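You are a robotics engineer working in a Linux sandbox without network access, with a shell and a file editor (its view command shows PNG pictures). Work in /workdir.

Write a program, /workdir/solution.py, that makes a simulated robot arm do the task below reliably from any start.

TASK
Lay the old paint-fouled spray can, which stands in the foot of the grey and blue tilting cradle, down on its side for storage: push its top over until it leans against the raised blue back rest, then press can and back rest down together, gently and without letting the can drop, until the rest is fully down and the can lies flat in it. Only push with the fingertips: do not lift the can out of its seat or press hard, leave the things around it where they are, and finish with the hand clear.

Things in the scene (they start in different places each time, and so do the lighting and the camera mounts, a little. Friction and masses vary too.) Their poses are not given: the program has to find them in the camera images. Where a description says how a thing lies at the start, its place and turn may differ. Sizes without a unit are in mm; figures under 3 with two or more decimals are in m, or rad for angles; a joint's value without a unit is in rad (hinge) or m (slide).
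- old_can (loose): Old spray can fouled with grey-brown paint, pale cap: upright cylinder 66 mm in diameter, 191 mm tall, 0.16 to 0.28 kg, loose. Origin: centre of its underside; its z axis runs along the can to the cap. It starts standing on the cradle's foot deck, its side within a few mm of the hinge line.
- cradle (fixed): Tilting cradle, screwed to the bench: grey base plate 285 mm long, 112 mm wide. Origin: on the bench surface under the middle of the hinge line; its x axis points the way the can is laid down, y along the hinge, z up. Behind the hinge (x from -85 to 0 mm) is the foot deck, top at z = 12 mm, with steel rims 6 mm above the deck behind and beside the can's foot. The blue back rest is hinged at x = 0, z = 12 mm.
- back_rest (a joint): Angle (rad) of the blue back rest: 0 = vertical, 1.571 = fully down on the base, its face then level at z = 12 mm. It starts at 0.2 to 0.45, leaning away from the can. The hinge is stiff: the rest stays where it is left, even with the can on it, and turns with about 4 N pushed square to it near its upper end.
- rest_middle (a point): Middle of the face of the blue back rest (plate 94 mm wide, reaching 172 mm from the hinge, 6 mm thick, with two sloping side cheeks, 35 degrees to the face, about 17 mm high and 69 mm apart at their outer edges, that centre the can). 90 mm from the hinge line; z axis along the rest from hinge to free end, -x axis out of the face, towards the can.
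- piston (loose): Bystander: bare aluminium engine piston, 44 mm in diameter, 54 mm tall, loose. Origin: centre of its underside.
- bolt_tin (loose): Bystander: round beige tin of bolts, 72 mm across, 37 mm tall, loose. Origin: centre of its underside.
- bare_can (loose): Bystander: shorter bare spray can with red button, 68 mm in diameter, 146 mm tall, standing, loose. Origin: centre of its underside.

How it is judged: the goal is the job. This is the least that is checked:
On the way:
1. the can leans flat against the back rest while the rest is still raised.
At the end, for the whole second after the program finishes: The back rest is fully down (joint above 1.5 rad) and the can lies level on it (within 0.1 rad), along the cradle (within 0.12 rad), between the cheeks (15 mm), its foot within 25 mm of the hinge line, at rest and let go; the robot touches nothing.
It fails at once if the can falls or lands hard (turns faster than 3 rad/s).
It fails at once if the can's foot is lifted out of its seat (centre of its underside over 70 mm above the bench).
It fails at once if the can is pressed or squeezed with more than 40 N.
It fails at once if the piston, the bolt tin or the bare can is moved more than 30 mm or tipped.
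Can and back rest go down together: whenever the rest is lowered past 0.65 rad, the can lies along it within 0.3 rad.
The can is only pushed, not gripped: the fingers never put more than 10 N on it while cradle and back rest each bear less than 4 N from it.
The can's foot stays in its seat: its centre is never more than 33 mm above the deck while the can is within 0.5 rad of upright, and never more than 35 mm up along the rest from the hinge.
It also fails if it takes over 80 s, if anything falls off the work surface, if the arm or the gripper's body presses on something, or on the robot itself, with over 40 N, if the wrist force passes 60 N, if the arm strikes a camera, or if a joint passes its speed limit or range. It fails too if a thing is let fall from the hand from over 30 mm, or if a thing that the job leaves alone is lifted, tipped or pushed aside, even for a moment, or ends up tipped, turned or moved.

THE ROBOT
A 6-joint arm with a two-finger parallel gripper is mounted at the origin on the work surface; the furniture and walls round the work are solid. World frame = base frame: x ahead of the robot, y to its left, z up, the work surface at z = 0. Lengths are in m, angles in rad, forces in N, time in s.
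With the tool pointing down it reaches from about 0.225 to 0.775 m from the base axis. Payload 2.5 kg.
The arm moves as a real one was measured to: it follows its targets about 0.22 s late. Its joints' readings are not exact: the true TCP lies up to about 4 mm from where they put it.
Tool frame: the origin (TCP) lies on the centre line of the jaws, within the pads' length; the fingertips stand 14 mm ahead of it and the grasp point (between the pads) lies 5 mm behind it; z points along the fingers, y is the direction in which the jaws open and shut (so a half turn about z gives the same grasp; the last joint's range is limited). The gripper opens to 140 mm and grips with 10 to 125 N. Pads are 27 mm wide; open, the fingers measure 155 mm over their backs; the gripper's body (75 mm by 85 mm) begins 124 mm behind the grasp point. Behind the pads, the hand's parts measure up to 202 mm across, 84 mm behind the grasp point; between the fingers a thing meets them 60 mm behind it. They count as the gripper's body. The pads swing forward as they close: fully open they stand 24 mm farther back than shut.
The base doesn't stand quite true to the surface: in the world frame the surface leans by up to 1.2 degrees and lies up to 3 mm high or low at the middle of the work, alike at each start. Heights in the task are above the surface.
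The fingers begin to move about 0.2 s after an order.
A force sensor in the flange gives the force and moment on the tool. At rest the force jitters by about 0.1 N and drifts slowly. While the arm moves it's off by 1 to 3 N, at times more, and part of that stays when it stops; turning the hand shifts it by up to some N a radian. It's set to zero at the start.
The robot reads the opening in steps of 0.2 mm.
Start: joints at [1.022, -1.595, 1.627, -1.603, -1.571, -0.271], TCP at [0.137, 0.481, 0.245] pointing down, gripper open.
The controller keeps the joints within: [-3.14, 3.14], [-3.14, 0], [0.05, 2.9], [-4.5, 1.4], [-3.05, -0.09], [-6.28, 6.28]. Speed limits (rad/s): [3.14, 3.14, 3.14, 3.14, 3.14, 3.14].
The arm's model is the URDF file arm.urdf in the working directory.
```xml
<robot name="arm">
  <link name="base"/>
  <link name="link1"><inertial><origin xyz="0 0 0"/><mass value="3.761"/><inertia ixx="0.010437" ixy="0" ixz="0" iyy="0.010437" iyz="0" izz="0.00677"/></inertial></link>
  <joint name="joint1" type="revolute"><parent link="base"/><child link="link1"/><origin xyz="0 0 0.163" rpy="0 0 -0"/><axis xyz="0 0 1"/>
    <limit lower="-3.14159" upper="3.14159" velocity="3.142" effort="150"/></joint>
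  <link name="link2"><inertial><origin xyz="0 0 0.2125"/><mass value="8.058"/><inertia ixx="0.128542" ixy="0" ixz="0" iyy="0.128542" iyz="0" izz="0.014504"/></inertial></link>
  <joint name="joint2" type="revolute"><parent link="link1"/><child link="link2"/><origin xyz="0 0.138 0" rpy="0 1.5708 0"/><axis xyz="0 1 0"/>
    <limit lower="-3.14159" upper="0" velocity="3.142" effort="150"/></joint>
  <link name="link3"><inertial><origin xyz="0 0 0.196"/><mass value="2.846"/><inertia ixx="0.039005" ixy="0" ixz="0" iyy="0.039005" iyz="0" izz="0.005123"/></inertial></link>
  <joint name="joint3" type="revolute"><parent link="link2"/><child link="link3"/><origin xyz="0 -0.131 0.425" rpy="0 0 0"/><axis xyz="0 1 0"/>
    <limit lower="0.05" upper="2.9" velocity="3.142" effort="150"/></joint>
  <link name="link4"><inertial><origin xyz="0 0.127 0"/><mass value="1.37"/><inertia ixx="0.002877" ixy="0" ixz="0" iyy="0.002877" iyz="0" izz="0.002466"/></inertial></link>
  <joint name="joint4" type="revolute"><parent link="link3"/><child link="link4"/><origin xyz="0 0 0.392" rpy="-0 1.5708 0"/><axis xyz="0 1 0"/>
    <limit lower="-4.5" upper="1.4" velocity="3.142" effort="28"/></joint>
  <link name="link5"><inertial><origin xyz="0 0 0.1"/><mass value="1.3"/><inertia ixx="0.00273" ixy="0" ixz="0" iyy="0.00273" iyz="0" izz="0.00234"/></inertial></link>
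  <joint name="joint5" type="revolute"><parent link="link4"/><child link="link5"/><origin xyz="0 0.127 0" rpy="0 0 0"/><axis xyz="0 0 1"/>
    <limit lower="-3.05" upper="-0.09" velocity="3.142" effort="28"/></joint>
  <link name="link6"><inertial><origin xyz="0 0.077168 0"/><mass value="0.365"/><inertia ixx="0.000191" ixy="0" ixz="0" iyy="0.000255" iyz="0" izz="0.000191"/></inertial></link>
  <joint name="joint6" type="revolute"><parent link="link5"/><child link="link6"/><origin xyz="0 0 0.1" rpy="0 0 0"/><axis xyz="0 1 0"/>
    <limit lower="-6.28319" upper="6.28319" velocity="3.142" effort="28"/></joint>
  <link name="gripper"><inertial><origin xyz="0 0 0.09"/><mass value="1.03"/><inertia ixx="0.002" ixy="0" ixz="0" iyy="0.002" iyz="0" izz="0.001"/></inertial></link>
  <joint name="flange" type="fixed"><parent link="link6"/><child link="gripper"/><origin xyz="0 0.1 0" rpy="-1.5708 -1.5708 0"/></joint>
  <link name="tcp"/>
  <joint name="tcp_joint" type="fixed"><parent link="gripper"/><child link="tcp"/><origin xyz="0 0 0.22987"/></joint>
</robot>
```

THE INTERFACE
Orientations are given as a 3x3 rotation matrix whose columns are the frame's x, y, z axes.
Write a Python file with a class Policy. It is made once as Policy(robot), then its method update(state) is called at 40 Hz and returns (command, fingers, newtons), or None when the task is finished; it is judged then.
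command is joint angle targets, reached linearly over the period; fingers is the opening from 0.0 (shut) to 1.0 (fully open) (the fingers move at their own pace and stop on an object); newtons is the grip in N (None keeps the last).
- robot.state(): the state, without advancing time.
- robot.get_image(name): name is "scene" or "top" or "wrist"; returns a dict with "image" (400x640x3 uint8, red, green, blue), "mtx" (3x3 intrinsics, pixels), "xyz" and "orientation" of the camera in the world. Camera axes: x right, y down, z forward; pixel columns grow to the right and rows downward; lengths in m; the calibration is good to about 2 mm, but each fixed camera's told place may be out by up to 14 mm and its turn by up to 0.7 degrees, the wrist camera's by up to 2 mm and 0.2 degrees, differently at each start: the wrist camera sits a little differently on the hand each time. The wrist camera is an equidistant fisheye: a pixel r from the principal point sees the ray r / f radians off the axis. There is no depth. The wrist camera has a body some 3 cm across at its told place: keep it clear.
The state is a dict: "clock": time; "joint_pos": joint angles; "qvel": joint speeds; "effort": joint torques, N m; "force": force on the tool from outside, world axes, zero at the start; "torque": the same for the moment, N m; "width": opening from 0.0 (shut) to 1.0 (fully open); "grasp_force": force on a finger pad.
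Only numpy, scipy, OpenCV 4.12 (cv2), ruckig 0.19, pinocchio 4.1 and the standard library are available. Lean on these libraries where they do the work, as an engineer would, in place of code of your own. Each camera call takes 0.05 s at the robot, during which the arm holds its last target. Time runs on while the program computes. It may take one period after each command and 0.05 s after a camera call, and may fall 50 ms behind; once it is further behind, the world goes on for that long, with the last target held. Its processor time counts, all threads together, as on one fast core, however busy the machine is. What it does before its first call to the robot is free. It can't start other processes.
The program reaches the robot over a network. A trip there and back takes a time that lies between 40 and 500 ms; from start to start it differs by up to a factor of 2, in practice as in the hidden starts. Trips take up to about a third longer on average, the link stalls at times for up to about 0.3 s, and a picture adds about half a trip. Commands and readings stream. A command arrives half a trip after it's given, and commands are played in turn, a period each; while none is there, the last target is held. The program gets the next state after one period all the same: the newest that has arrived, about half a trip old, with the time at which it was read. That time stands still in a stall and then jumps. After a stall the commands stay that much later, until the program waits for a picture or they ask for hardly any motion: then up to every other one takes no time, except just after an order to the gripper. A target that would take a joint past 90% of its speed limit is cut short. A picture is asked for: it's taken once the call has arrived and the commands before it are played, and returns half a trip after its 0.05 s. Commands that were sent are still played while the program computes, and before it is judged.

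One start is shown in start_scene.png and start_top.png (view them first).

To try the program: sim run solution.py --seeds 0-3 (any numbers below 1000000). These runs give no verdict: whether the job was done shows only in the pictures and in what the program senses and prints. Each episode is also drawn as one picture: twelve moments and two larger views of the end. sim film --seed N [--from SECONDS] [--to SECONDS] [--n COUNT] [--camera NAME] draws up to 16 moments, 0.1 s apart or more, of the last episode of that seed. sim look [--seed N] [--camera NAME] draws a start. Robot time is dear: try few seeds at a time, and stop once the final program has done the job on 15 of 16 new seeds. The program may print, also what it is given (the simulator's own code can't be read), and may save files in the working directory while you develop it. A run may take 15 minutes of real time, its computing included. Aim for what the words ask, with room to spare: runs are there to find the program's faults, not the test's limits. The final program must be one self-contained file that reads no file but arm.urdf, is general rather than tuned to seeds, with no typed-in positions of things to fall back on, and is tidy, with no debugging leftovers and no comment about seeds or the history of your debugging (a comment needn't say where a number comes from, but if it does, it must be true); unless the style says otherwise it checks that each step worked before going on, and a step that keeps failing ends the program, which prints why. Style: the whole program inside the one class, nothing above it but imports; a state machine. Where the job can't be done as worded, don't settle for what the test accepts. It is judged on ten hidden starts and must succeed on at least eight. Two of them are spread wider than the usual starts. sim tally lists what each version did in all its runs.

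View /workdir/start_scene.png

View /workdir/start_top.png

```bash
cd /workdir; ls -la; sim --help; nproc; python3 -c "import matplotlib; print('mpl')"
```

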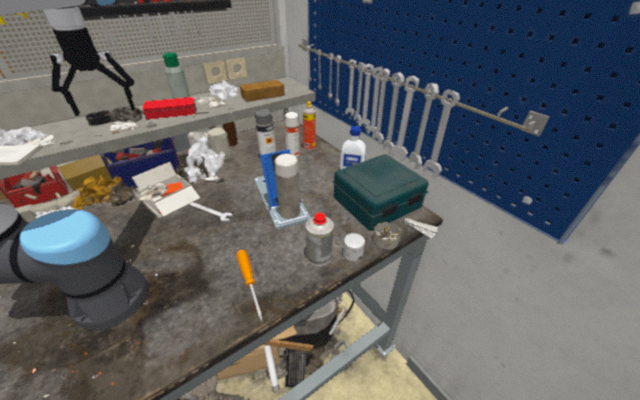

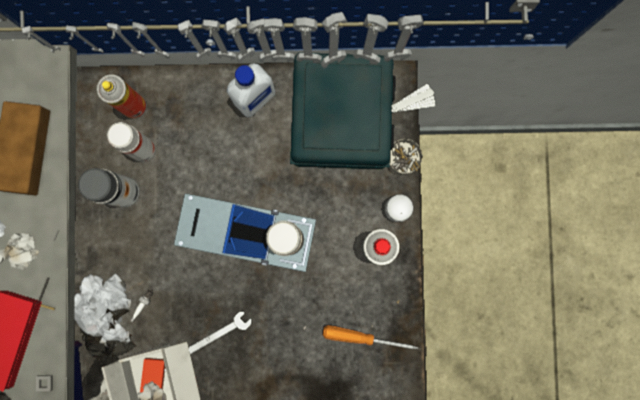

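```text
total 824
drwxr-xr-x  3 agent agent   4096 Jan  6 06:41 .
drwxr-xr-x 23 root  root    4096 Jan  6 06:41 ..
-rw-r--r--  1 agent agent   2854 Jan  1  1970 arm.urdf
drwxr-xr-x  2 agent agent   4096 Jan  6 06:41 pics
-rw-r--r--  1 agent agent 438828 Jan  1  1970 start_scene.png
-rw-r--r--  1 agent agent 382309 Jan  1  1970 start_top.png
usage: sim [-h] {run,look,film,tally} ...

positional arguments:
  {run,look,film,tally}

options:
  -h, --help            show this help message and exit
4
Traceback (most recent call last):
  File "<string>", line 1, in <module>
    import matplotlib; print('mpl')
    ^^^^^^^^^^^^^^^^^
ModuleNotFoundError: No module named 'matplotlib'
```

```bash
cd /workdir; for c in run look film tally; do sim $c --help; done; ls pics; python3 -c "
import cv2
a=cv2.imread('start_scene.png');b=cv2.imread('start_top.png');print(a.shape)
cv2.imwrite('/tmp/z.png',np.hstack([cv2.resize(a[110:270,200:380],None,fx=4,fy=4,interpolation=cv2.INTER_CUBIC),cv2.resize(b[150:310,160:340],None,fx=4,fy=4,interpolation=cv2.INTER_CUBIC)])) if (np:=__import__('numpy')) else 0" 2>&1 || true
```

View /tmp/z.png

```text
usage: sim run [-h] [--seeds SEEDS] [--film] program

positional arguments:
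  program

options:
  -h, --help     show this help message and exit
  --seeds SEEDS
  --film
usage: sim look [-h] [--seed SEED] [--camera CAMERA]

options:
  -h, --help       show this help message and exit
  --seed SEED
  --camera CAMERA
usage: sim film [-h] [--seed SEED] [--from START] [--to STOP] [--n N]
                [--camera CAMERA]

options:
  -h, --help       show this help message and exit
  --seed SEED
  --from START
  --to STOP
  --n N
  --camera CAMERA
usage: sim tally [-h] [program]

positional arguments:
  program

options:
  -h, --help  show this help message and exit
(400, 640, 3)
```

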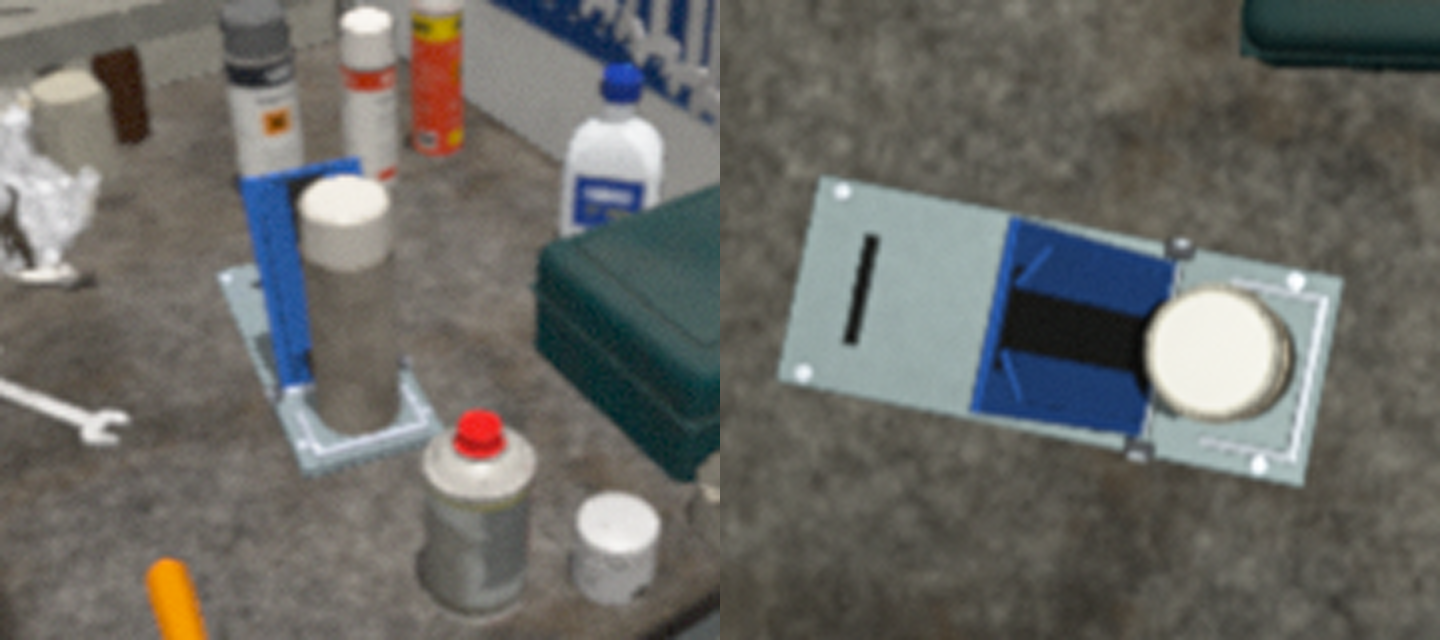

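```bash
cd /workdir; for s in 1 2 3 4 5 6 7 8; do sim look --seed $s --camera top; done; sim look --seed 1 --camera wrist; sim look --seed 1; ls pics
```

```text
picture: /workdir/pics/look_1.png
picture: /workdir/pics/look_2.png
picture: /workdir/pics/look_3.png
picture: /workdir/pics/look_4.png
picture: /workdir/pics/look_5.png
picture: /workdir/pics/look_6.png
picture: /workdir/pics/look_7.png
picture: /workdir/pics/look_8.png
picture: /workdir/pics/look_9.png
picture: /workdir/pics/look_10.png
look_1.png
look_10.png
look_2.png
look_3.png
look_4.png
look_5.png
look_6.png
look_7.png
look_8.png
look_9.png
```

```bash
cd /workdir; python3 -c "
import cv2,numpy as np
im=[cv2.imread(f'pics/look_{i}.png') for i in range(1,11)]
print([i.shape for i in im])
im=[cv2.resize(i,(640,400)) for i in im]
cv2.imwrite('/tmp/z.png',np.vstack([np.hstack(im[i:i+3]) for i in (0,3,6)]))"
```

View /tmp/z.png

View /workdir/pics/look_10.png

```text
[(400, 640, 3), (400, 640, 3), (400, 640, 3), (400, 640, 3), (400, 640, 3), (400, 640, 3), (400, 640, 3), (400, 640, 3), (400, 640, 3), (400, 640, 3)]
```

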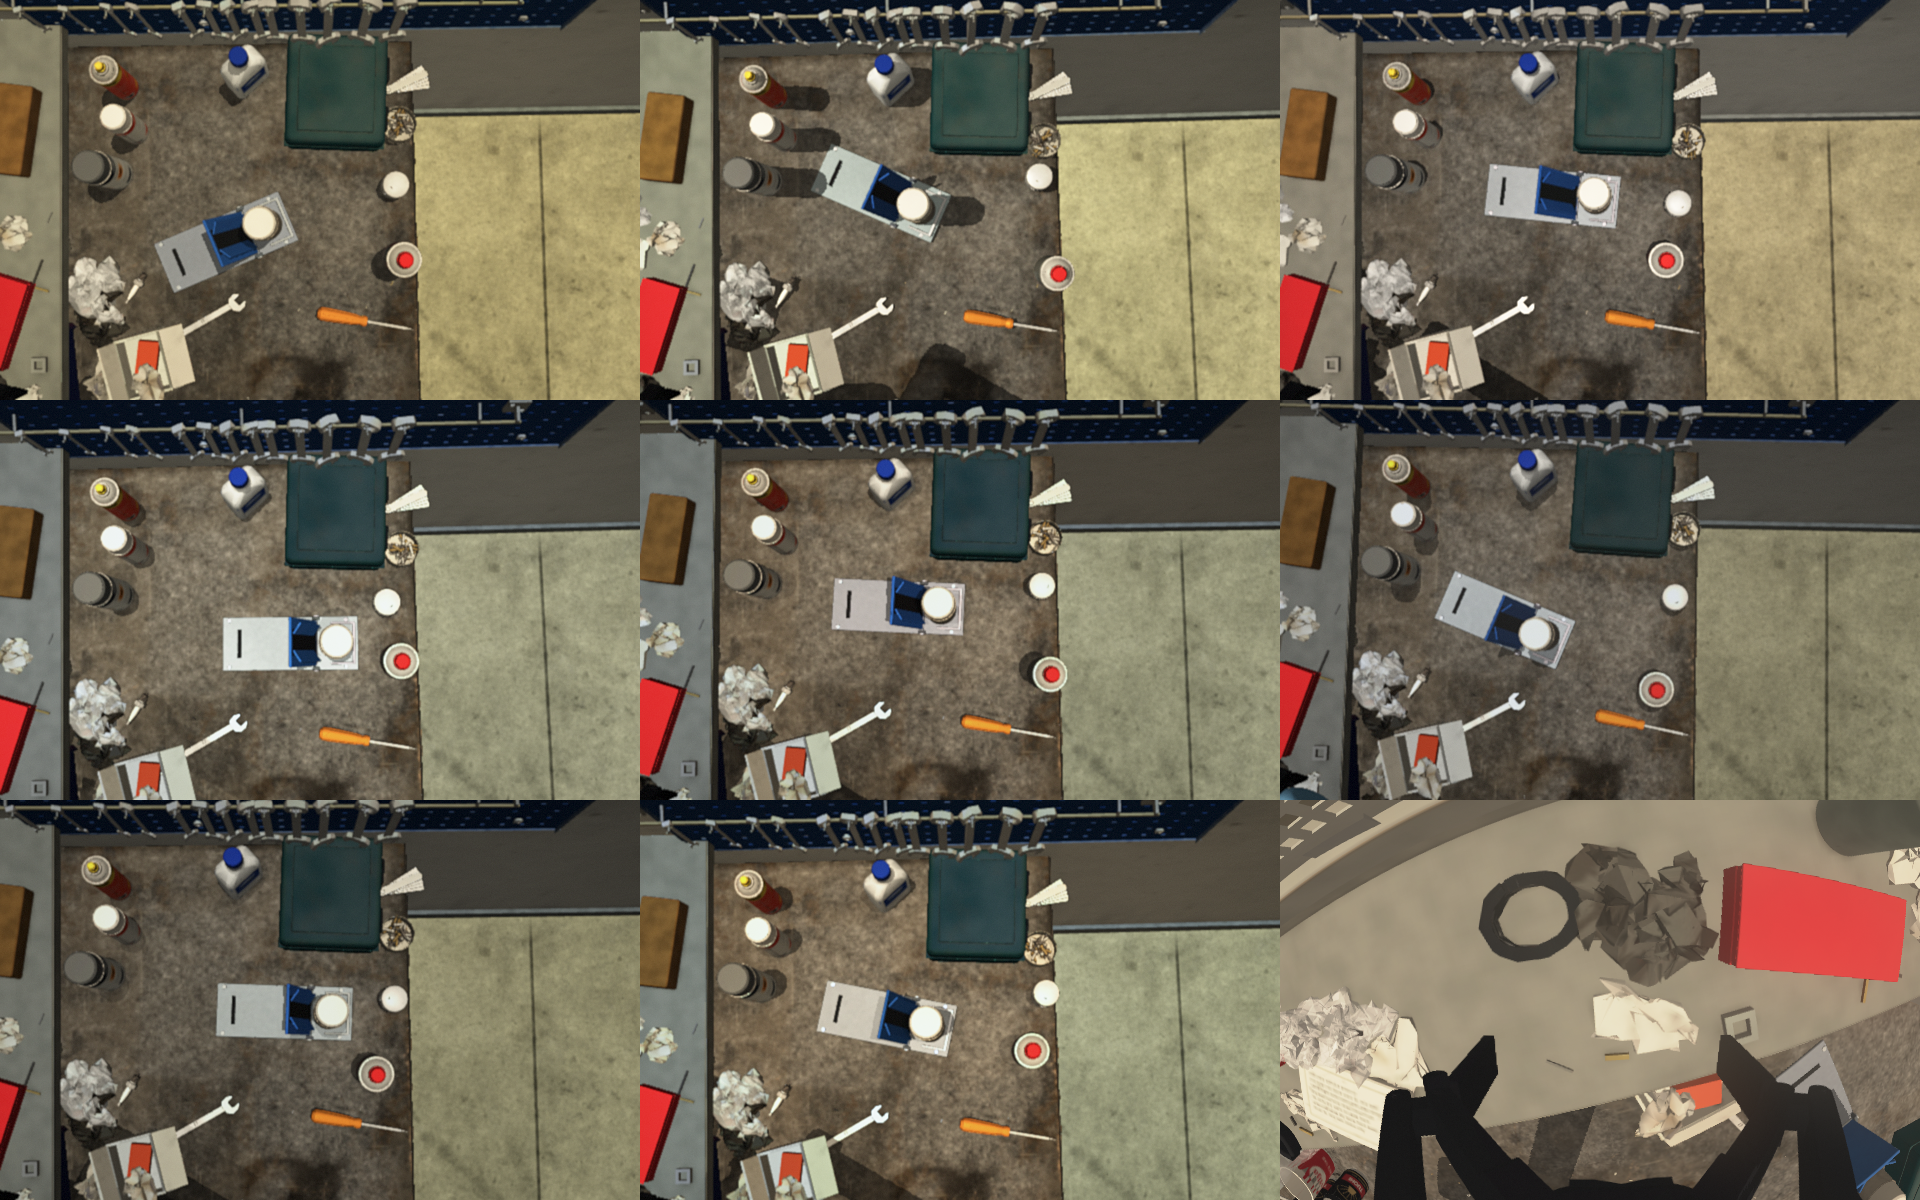

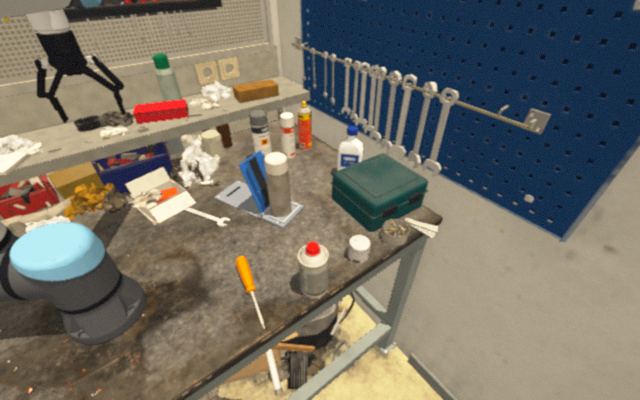

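```bash
cd /workdir; mkdir -p dev data; cat > dev/probe.py <<'E'
import numpy as np, pickle, time, os
class Policy:
    def __init__(s, robot): s.r=robot
    def update(s, st):
        d={}
        for n in ('top','scene','wrist'):
            d[n]=s.r.get_image(n); print(n, np.round(d[n]['xyz'],3), np.round(d[n]['orientation'],3).tolist(), np.round(d[n]['mtx'],1).tolist(), s.r.state()['clock'])
        d['st']=st; print(st)
        pickle.dump(d,open('data/p_%d.pkl'%(time.time()*1000%1e8),'wb'))
        return None
E
sim run dev/probe.py --seeds 0-1; ls data
```

```text
seed 0: ran (3.95 s)
  peaks (forces smoothed over 0.04 s; joint_speed as a share of its limit): {'wrist_N': 0.02, 'joint_speed': 0.0}
  printed:
    top [ 0.458 -0.034  1.398] [[-0.003, -0.997, 0.072], [-1.0, 0.003, -0.003], [0.003, -0.072, -0.997]] [[656.5, 0.0, 322.3], [0.0, 656.5, 204.9], [0.0, 0.0, 1.0]] 0.5917
    scene [ 0.145 -0.595  0.619] [[0.799, -0.397, 0.451], [-0.601, -0.497, 0.626], [-0.024, -0.771, -0.636]] [[297.1, 0.0, 318.1], [0.0, 297.1, 199.7], [0.0, 0.0, 1.0]] 1.5167
    wrist [0.151 0.564 0.455] [[0.961, -0.266, -0.07], [-0.275, -0.931, -0.241], [-0.001, 0.251, -0.968]] [[353.8, 0.0, 315.9], [0.0, 353.8, 202.9], [0.0, 0.0, 1.0]] 2.325
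    {'clock': 0.0, 'joint_pos': array([ 1.021704, -1.5945  ,  1.6272  , -1.6035  , -1.5708  , -0.271308]), 'qvel': array([ 3.48764595e-04, -2.37453254e-04, -8.30083792e-04,  4.83738801e-05,
           -9.05929380e-04,  2.38253519e-04]), 'effort': array([ 2.49127110e-01, -2.26175854e+01, -2.36795136e+01, -2.67737365e+00,
            1.19763311e-02,  1.99126605e-02]), 'force': array([0., 0., 0.]), 'torque': array([-6.80217357e-05, -9.57087552e-04,  5.78952214e-04]), 'grasp_force': 0.0, 'width': 0.9998999999999999}
seed 1: ran (2.68 s)
  peaks (forces smoothed over 0.04 s; joint_speed as a share of its limit): {'wrist_N': 0.02, 'joint_speed': 0.0}
  printed:
    top [ 0.448 -0.042  1.387] [[-0.019, -0.999, 0.048], [-1.0, 0.019, -0.003], [0.003, -0.048, -0.999]] [[656.5, 0.0, 322.3], [0.0, 656.5, 204.9], [0.0, 0.0, 1.0]] 0.3333
    scene [ 0.165 -0.575  0.615] [[0.801, -0.374, 0.467], [-0.598, -0.506, 0.621], [0.004, -0.777, -0.63]] [[297.1, 0.0, 318.1], [0.0, 297.1, 199.7], [0.0, 0.0, 1.0]] 0.7417
    wrist [0.151 0.564 0.455] [[0.961, -0.266, -0.07], [-0.275, -0.931, -0.241], [-0.001, 0.251, -0.968]] [[353.8, 0.0, 315.9], [0.0, 353.8, 202.9], [0.0, 0.0, 1.0]] 1.175
    {'clock': 0.0, 'joint_pos': array([ 1.021704, -1.5945  ,  1.6272  , -1.6035  , -1.5708  , -0.271296]), 'qvel': array([-1.03752697e-04,  8.15398767e-05, -7.33569655e-04,  2.93485232e-04,
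            3.53284991e-04,  8.09226422e-04]), 'effort': array([  0.25990977, -22.68278802, -23.65490385,  -2.66998937,
             0.06692234,   0.04632722]), 'force': array([0., 0., 0.]), 'torque': array([0.01109319, 0.00739503, 0.00418004]), 'grasp_force': 0.0, 'width': 0.9998999999999999}
2 run
p_17821657.pkl
p_17822471.pkl
```

```bash
cd /workdir; cat > dev/k.py <<'E'
import pinocchio as pin, numpy as np, pickle, glob, cv2
np.set_printoptions(precision=4,suppress=True,linewidth=150)
m=pin.buildModelFromUrdf('arm.urdf');d=m.createData();f=m.getFrameId('tcp')
def fk(q):
    pin.framesForwardKinematics(m,d,np.array(q));return d.oMf[f].copy()
E
python3 -c "
import sys;sys.path.insert(0,'dev')
from k import *
for p in sorted(glob.glob('data/p_*')):
    D=pickle.load(open(p,'rb'));T=fk(D['st']['joint_pos']);print(T)
    w=D['wrist'];print(T.rotation.T@(w['xyz']-T.translation));print(T.rotation.T@w['orientation'])
    t=D['top']
    def g(u,v,z=0):
        r=t['orientation']@np.linalg.solve(t['mtx'],[u,v,1]);return t['xyz']+r*(z-t['xyz'][2])/r[2]
    if p.endswith('57.pkl'):
        for n,u,v,z in [('hinge',288,237,.012),('bare',381,247,.146),('grey',97,185,.2),('box',340,165,.1),('edge',422,200,0),('shelf',72,200,.15),('wall',300,60,0)]: print(n,g(u,v,z))
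cv2.imwrite('/tmp/z.png',np.hstack([D['wrist']['image'],D['top']['image']])[...,::-1])
"
```

View /tmp/z.png

```text
  R =
    0.274234     0.961663  4.74853e-06
    0.961663    -0.274234 -6.05765e-06
-4.52321e-06   6.2277e-06           -1
  p = 0.137115  0.48084 0.245193

[ 0.084  -0.0093 -0.2101]
[[-0.0012 -0.9681 -0.2507]
 [ 1.     -0.0009 -0.0013]
 [ 0.001  -0.2508  0.9681]]
hinge [0.4489 0.0261 0.012 ]
bare [ 0.4266 -0.1557  0.146 ]
grey [0.5495 0.3612 0.2   ]
box [ 0.5885 -0.0829  0.1   ]
edge [ 0.5217 -0.2582  0.    ]
shelf [0.5263 0.4253 0.15  ]
wall [ 0.8264 -0.0052  0.    ]
  R =
    0.274222     0.961666  4.74854e-06
    0.961666    -0.274222 -6.05761e-06
-4.52324e-06  6.22764e-06           -1
  p = 0.137115  0.48084 0.245193

[ 0.084  -0.0093 -0.2101]
[[-0.0012 -0.9681 -0.2508]
 [ 1.     -0.0009 -0.0013]
 [ 0.001  -0.2508  0.9681]]
```

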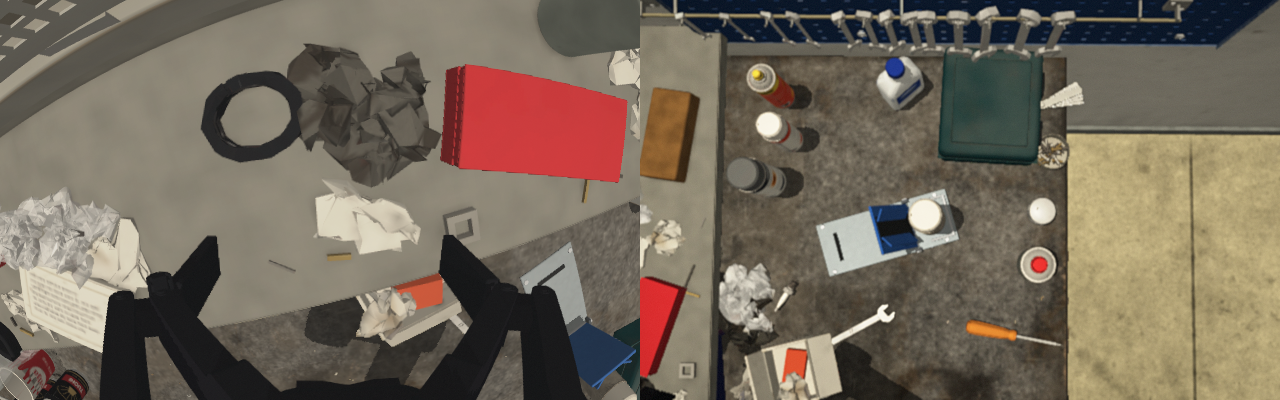

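```bash
cd /workdir; cat > dev/c.py <<'E'
import sys;sys.path.insert(0,'dev')
from k import *
D=pickle.load(open(sorted(glob.glob('data/p_*'))[0],'rb'))
ims=[cv2.imread(f'pics/look_{i}.png') for i in range(1,9)]+[cv2.imread('start_top.png')]
out=[]
for im in ims:
    f=cv2.GaussianBlur(im,(3,3),0).astype(float)+4
    b=(f[...,0]-f[...,2])/(f[...,0]+f[...,2])
    hsv=cv2.cvtColor(im,cv2.COLOR_BGR2HSV)
    m=((b>0.3)&(f[...,0]>1.25*f[...,1])&(f[...,0]>40))
    o=im.copy();o[m]=(255,0,255);out.append(o)
cv2.imwrite('/tmp/z.png',np.vstack([np.hstack(out[i:i+3]) for i in (0,3,6)]))
E
python3 dev/c.py
```

View /tmp/z.png

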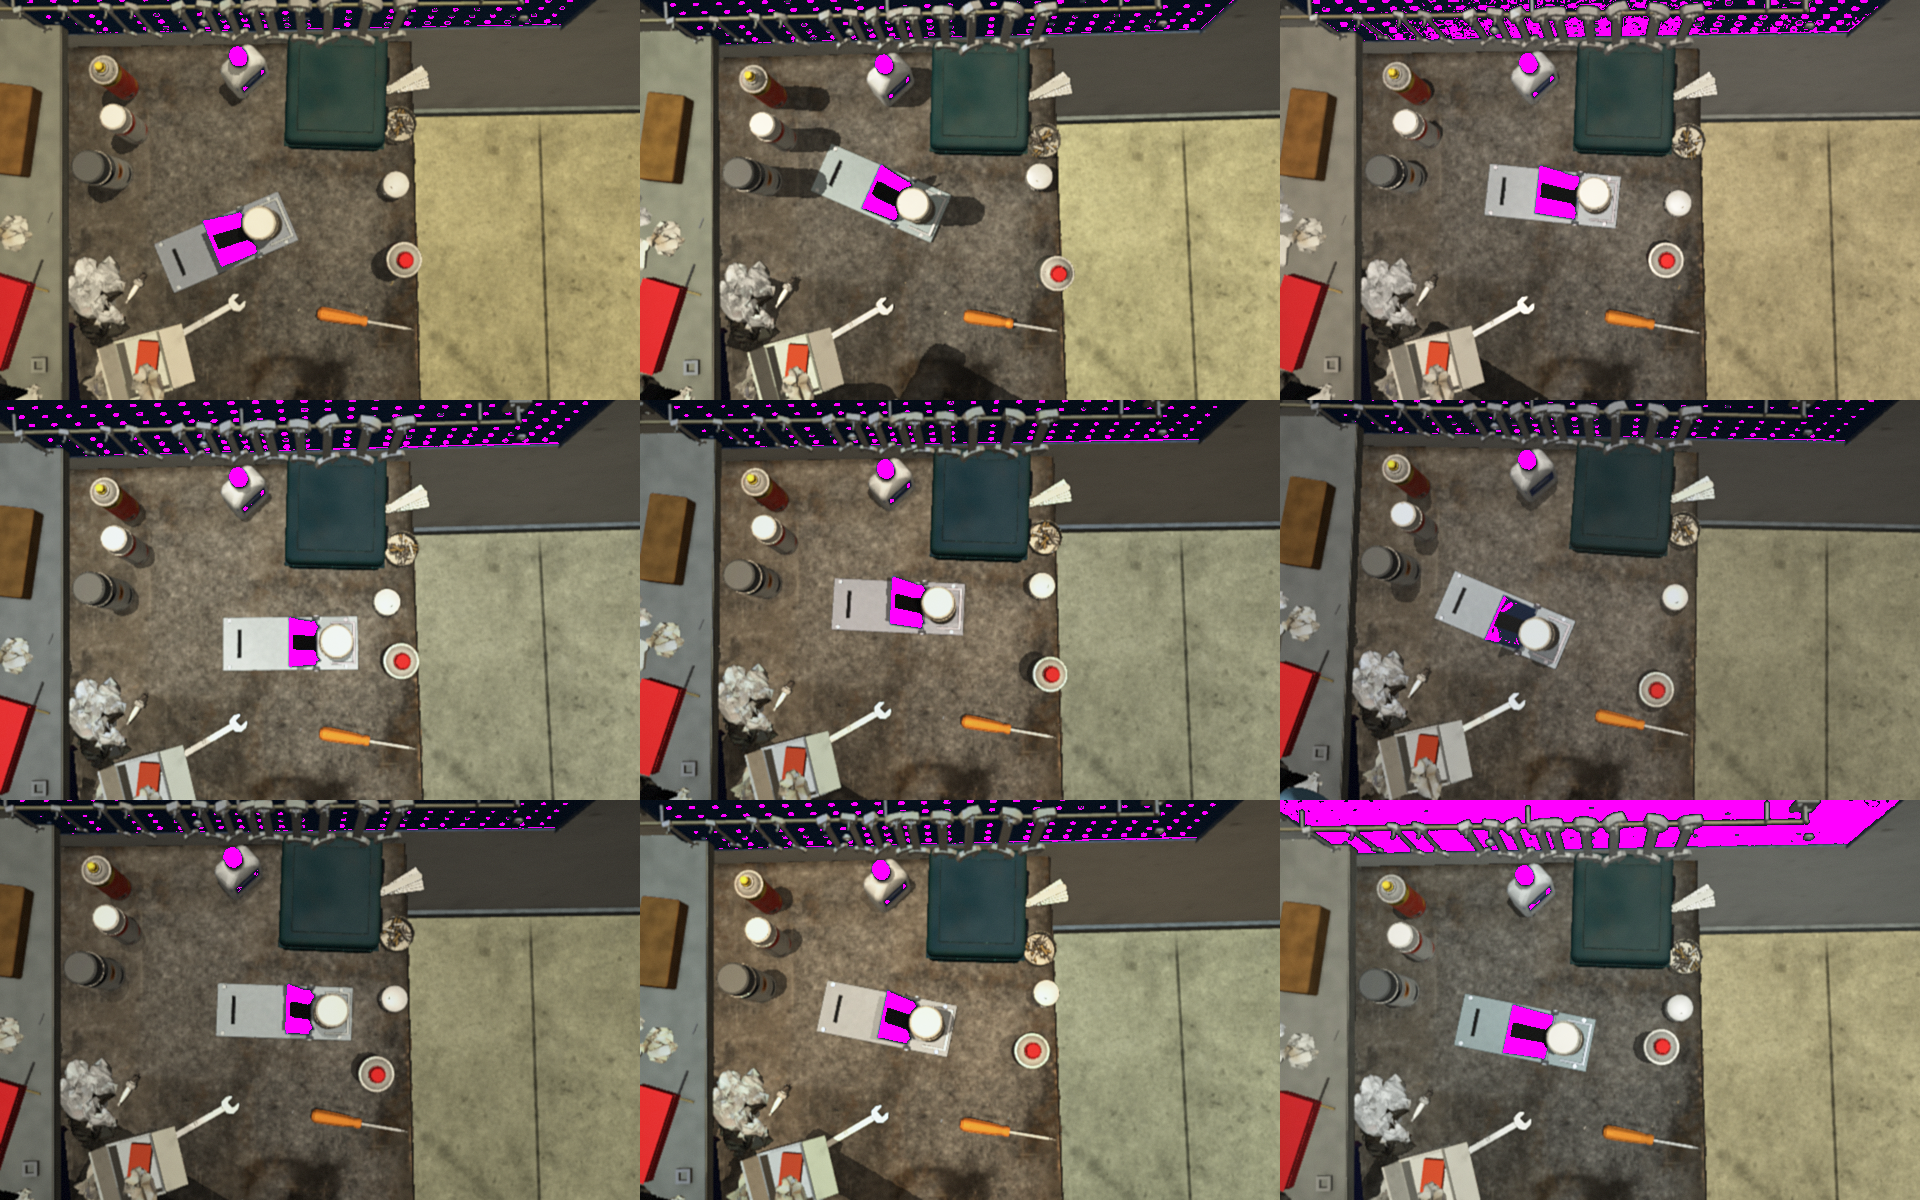

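```bash
cd /workdir; cat > dev/coarse.py <<'E'
import numpy as np, cv2
def project(view, pts):
    c=(pts-view['xyz'])@view['orientation']; K=view['mtx']
    if view.get('fisheye'):
        r=np.hypot(c[...,0],c[...,1])+1e-12; s=np.arctan2(r,c[...,2])/r
    else: s=1/c[...,2]
    return c[...,:2]*s[...,None]*K[[0,1],[0,1]]+K[:2,2]
def coarse(view):
    step=0.004
    X,Y=np.meshgrid(np.arange(0.0,0.9,step),np.arange(-0.6,0.6,step))
    rgb=view['image'].astype(np.float32)+8
    bright=np.log(rgb.min(2)); blue=np.clip((rgb[...,2]-rgb[...,:2].max(2))/rgb[...,2],0,0.3)
    def flat(f,z):
        uv=project(view,np.dstack([X,Y,np.full_like(X,z)])).astype(np.float32)
        return cv2.remap(f,uv,None,cv2.INTER_LINEAR,borderMode=cv2.BORDER_REPLICATE)
    layers=[flat(bright,0.005),flat(bright,0.203),flat(blue,0.1)]
    a,b=np.meshgrid(*[np.arange(-55,56)*step]*2)
    best=(0,None)
    for yaw in np.radians(np.arange(0,360,4)):
        x=a*np.cos(yaw)+b*np.sin(yaw); y=b*np.cos(yaw)-a*np.sin(yaw)
        out=np.maximum(abs(x-0.0575)-0.1425,abs(y)-0.056); free=(x<-0.02)|(x>0.09)
        r=np.hypot(x+0.035,y)
        pairs=[(free&(out<0)&(out>-0.012),free&(out>0)&(out<0.012)),(r<0.03,(r>0.034)&(r<0.045)),((x>0.005)&(x<0.04)&(abs(y)<0.045),(x>0.005)&(x<0.04)&(abs(y)>0.06)&(abs(y)<0.08))]
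        sc=1
        for L,(i,o) in zip(layers,pairs):
            sc=sc*np.maximum(cv2.filter2D(L,-1,(i/i.sum()-o/o.sum()).astype(np.float32)),0)
        k=np.argmax(sc)
        if sc.flat[k]>best[0]: best=(sc.flat[k],np.array([X.flat[k],Y.flat[k],yaw]))
    return best
if __name__=='__main__':
    from k import *
    import time
    D=pickle.load(open(sorted(glob.glob('data/p_*'))[1],'rb'))['top']
    for im in [cv2.imread(f'pics/look_{i}.png') for i in range(1,9)]+[cv2.imread('start_top.png')]:
        t=time.process_time();s,p=coarse(dict(D,image=im[...,::-1]));print(s,p,np.degrees(p[2]),project(D,np.array([p[0],p[1],0.012])),time.process_time()-t)
        im=im.copy();u=project(D,np.array([p[0],p[1],0.012])).astype(int); im[u[1]-40:u[1]+40,u[0]-40:u[0]+50]=(70,80,90); print('   decoy',coarse(dict(D,image=im[...,::-1])))
E
python3 dev/coarse.py
```

```text
0.12763575 [0.504  0.112  1.9548] 112.0 [250.8244 230.8733] 0.9750432400000001
   decoy (np.float32(0.0080422815), array([0.184 , 0.464 , 5.0964]))
0.15136042 [0.564  0.084  1.1868] 68.0 [264.1919 202.4866] 1.0231391299999997
   decoy (np.float32(0.0075885565), array([0.86  , 0.088 , 2.6529]))
0.1066945 [0.572  0.012  1.4661] 84.0 [298.2037 198.6265] 1.0131550889999996
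   decoy (np.float32(0.012026118), array([0.18  , 0.44  , 5.0964]))
0.074083075 [ 0.48   -0.024   1.6057] 92.0 [315.2964 242.071 ] 1.0141296300000002
   decoy (np.float32(0.018412612), array([0.892 , 0.052 , 4.6077]))
0.12222304 [0.556  0.044  1.5359] 88.0 [283.0847 206.2033] 1.024420318999999
   decoy (np.float32(0.01406026), array([0.892, 0.284, 4.468]))
0.09579601 [0.508  0.116  1.1868] 68.0 [248.9379 228.9833] 1.03403314
   decoy (np.float32(0.009570108), array([0.152 , 0.544 , 3.1416]))
0.1081769 [ 0.544  -0.016   1.5359] 88.0 [311.4465 211.7828] 1.0385288
   decoy (np.float32(0.0061685685), array([0.056 , 0.468 , 5.8643]))
0.11764704 [0.524  0.064  1.3963] 80.0 [273.5971 221.3384] 1.0315767600000019
   decoy (np.float32(0.016155442), array([0.892 , 0.256 , 1.8151]))
0.08809079 [0.492  0.068  1.3963] 80.0 [271.6648 236.5031] 1.0147601900000005
   decoy (np.float32(0.023100425), array([0.892 , 0.04  , 4.3982]))
```

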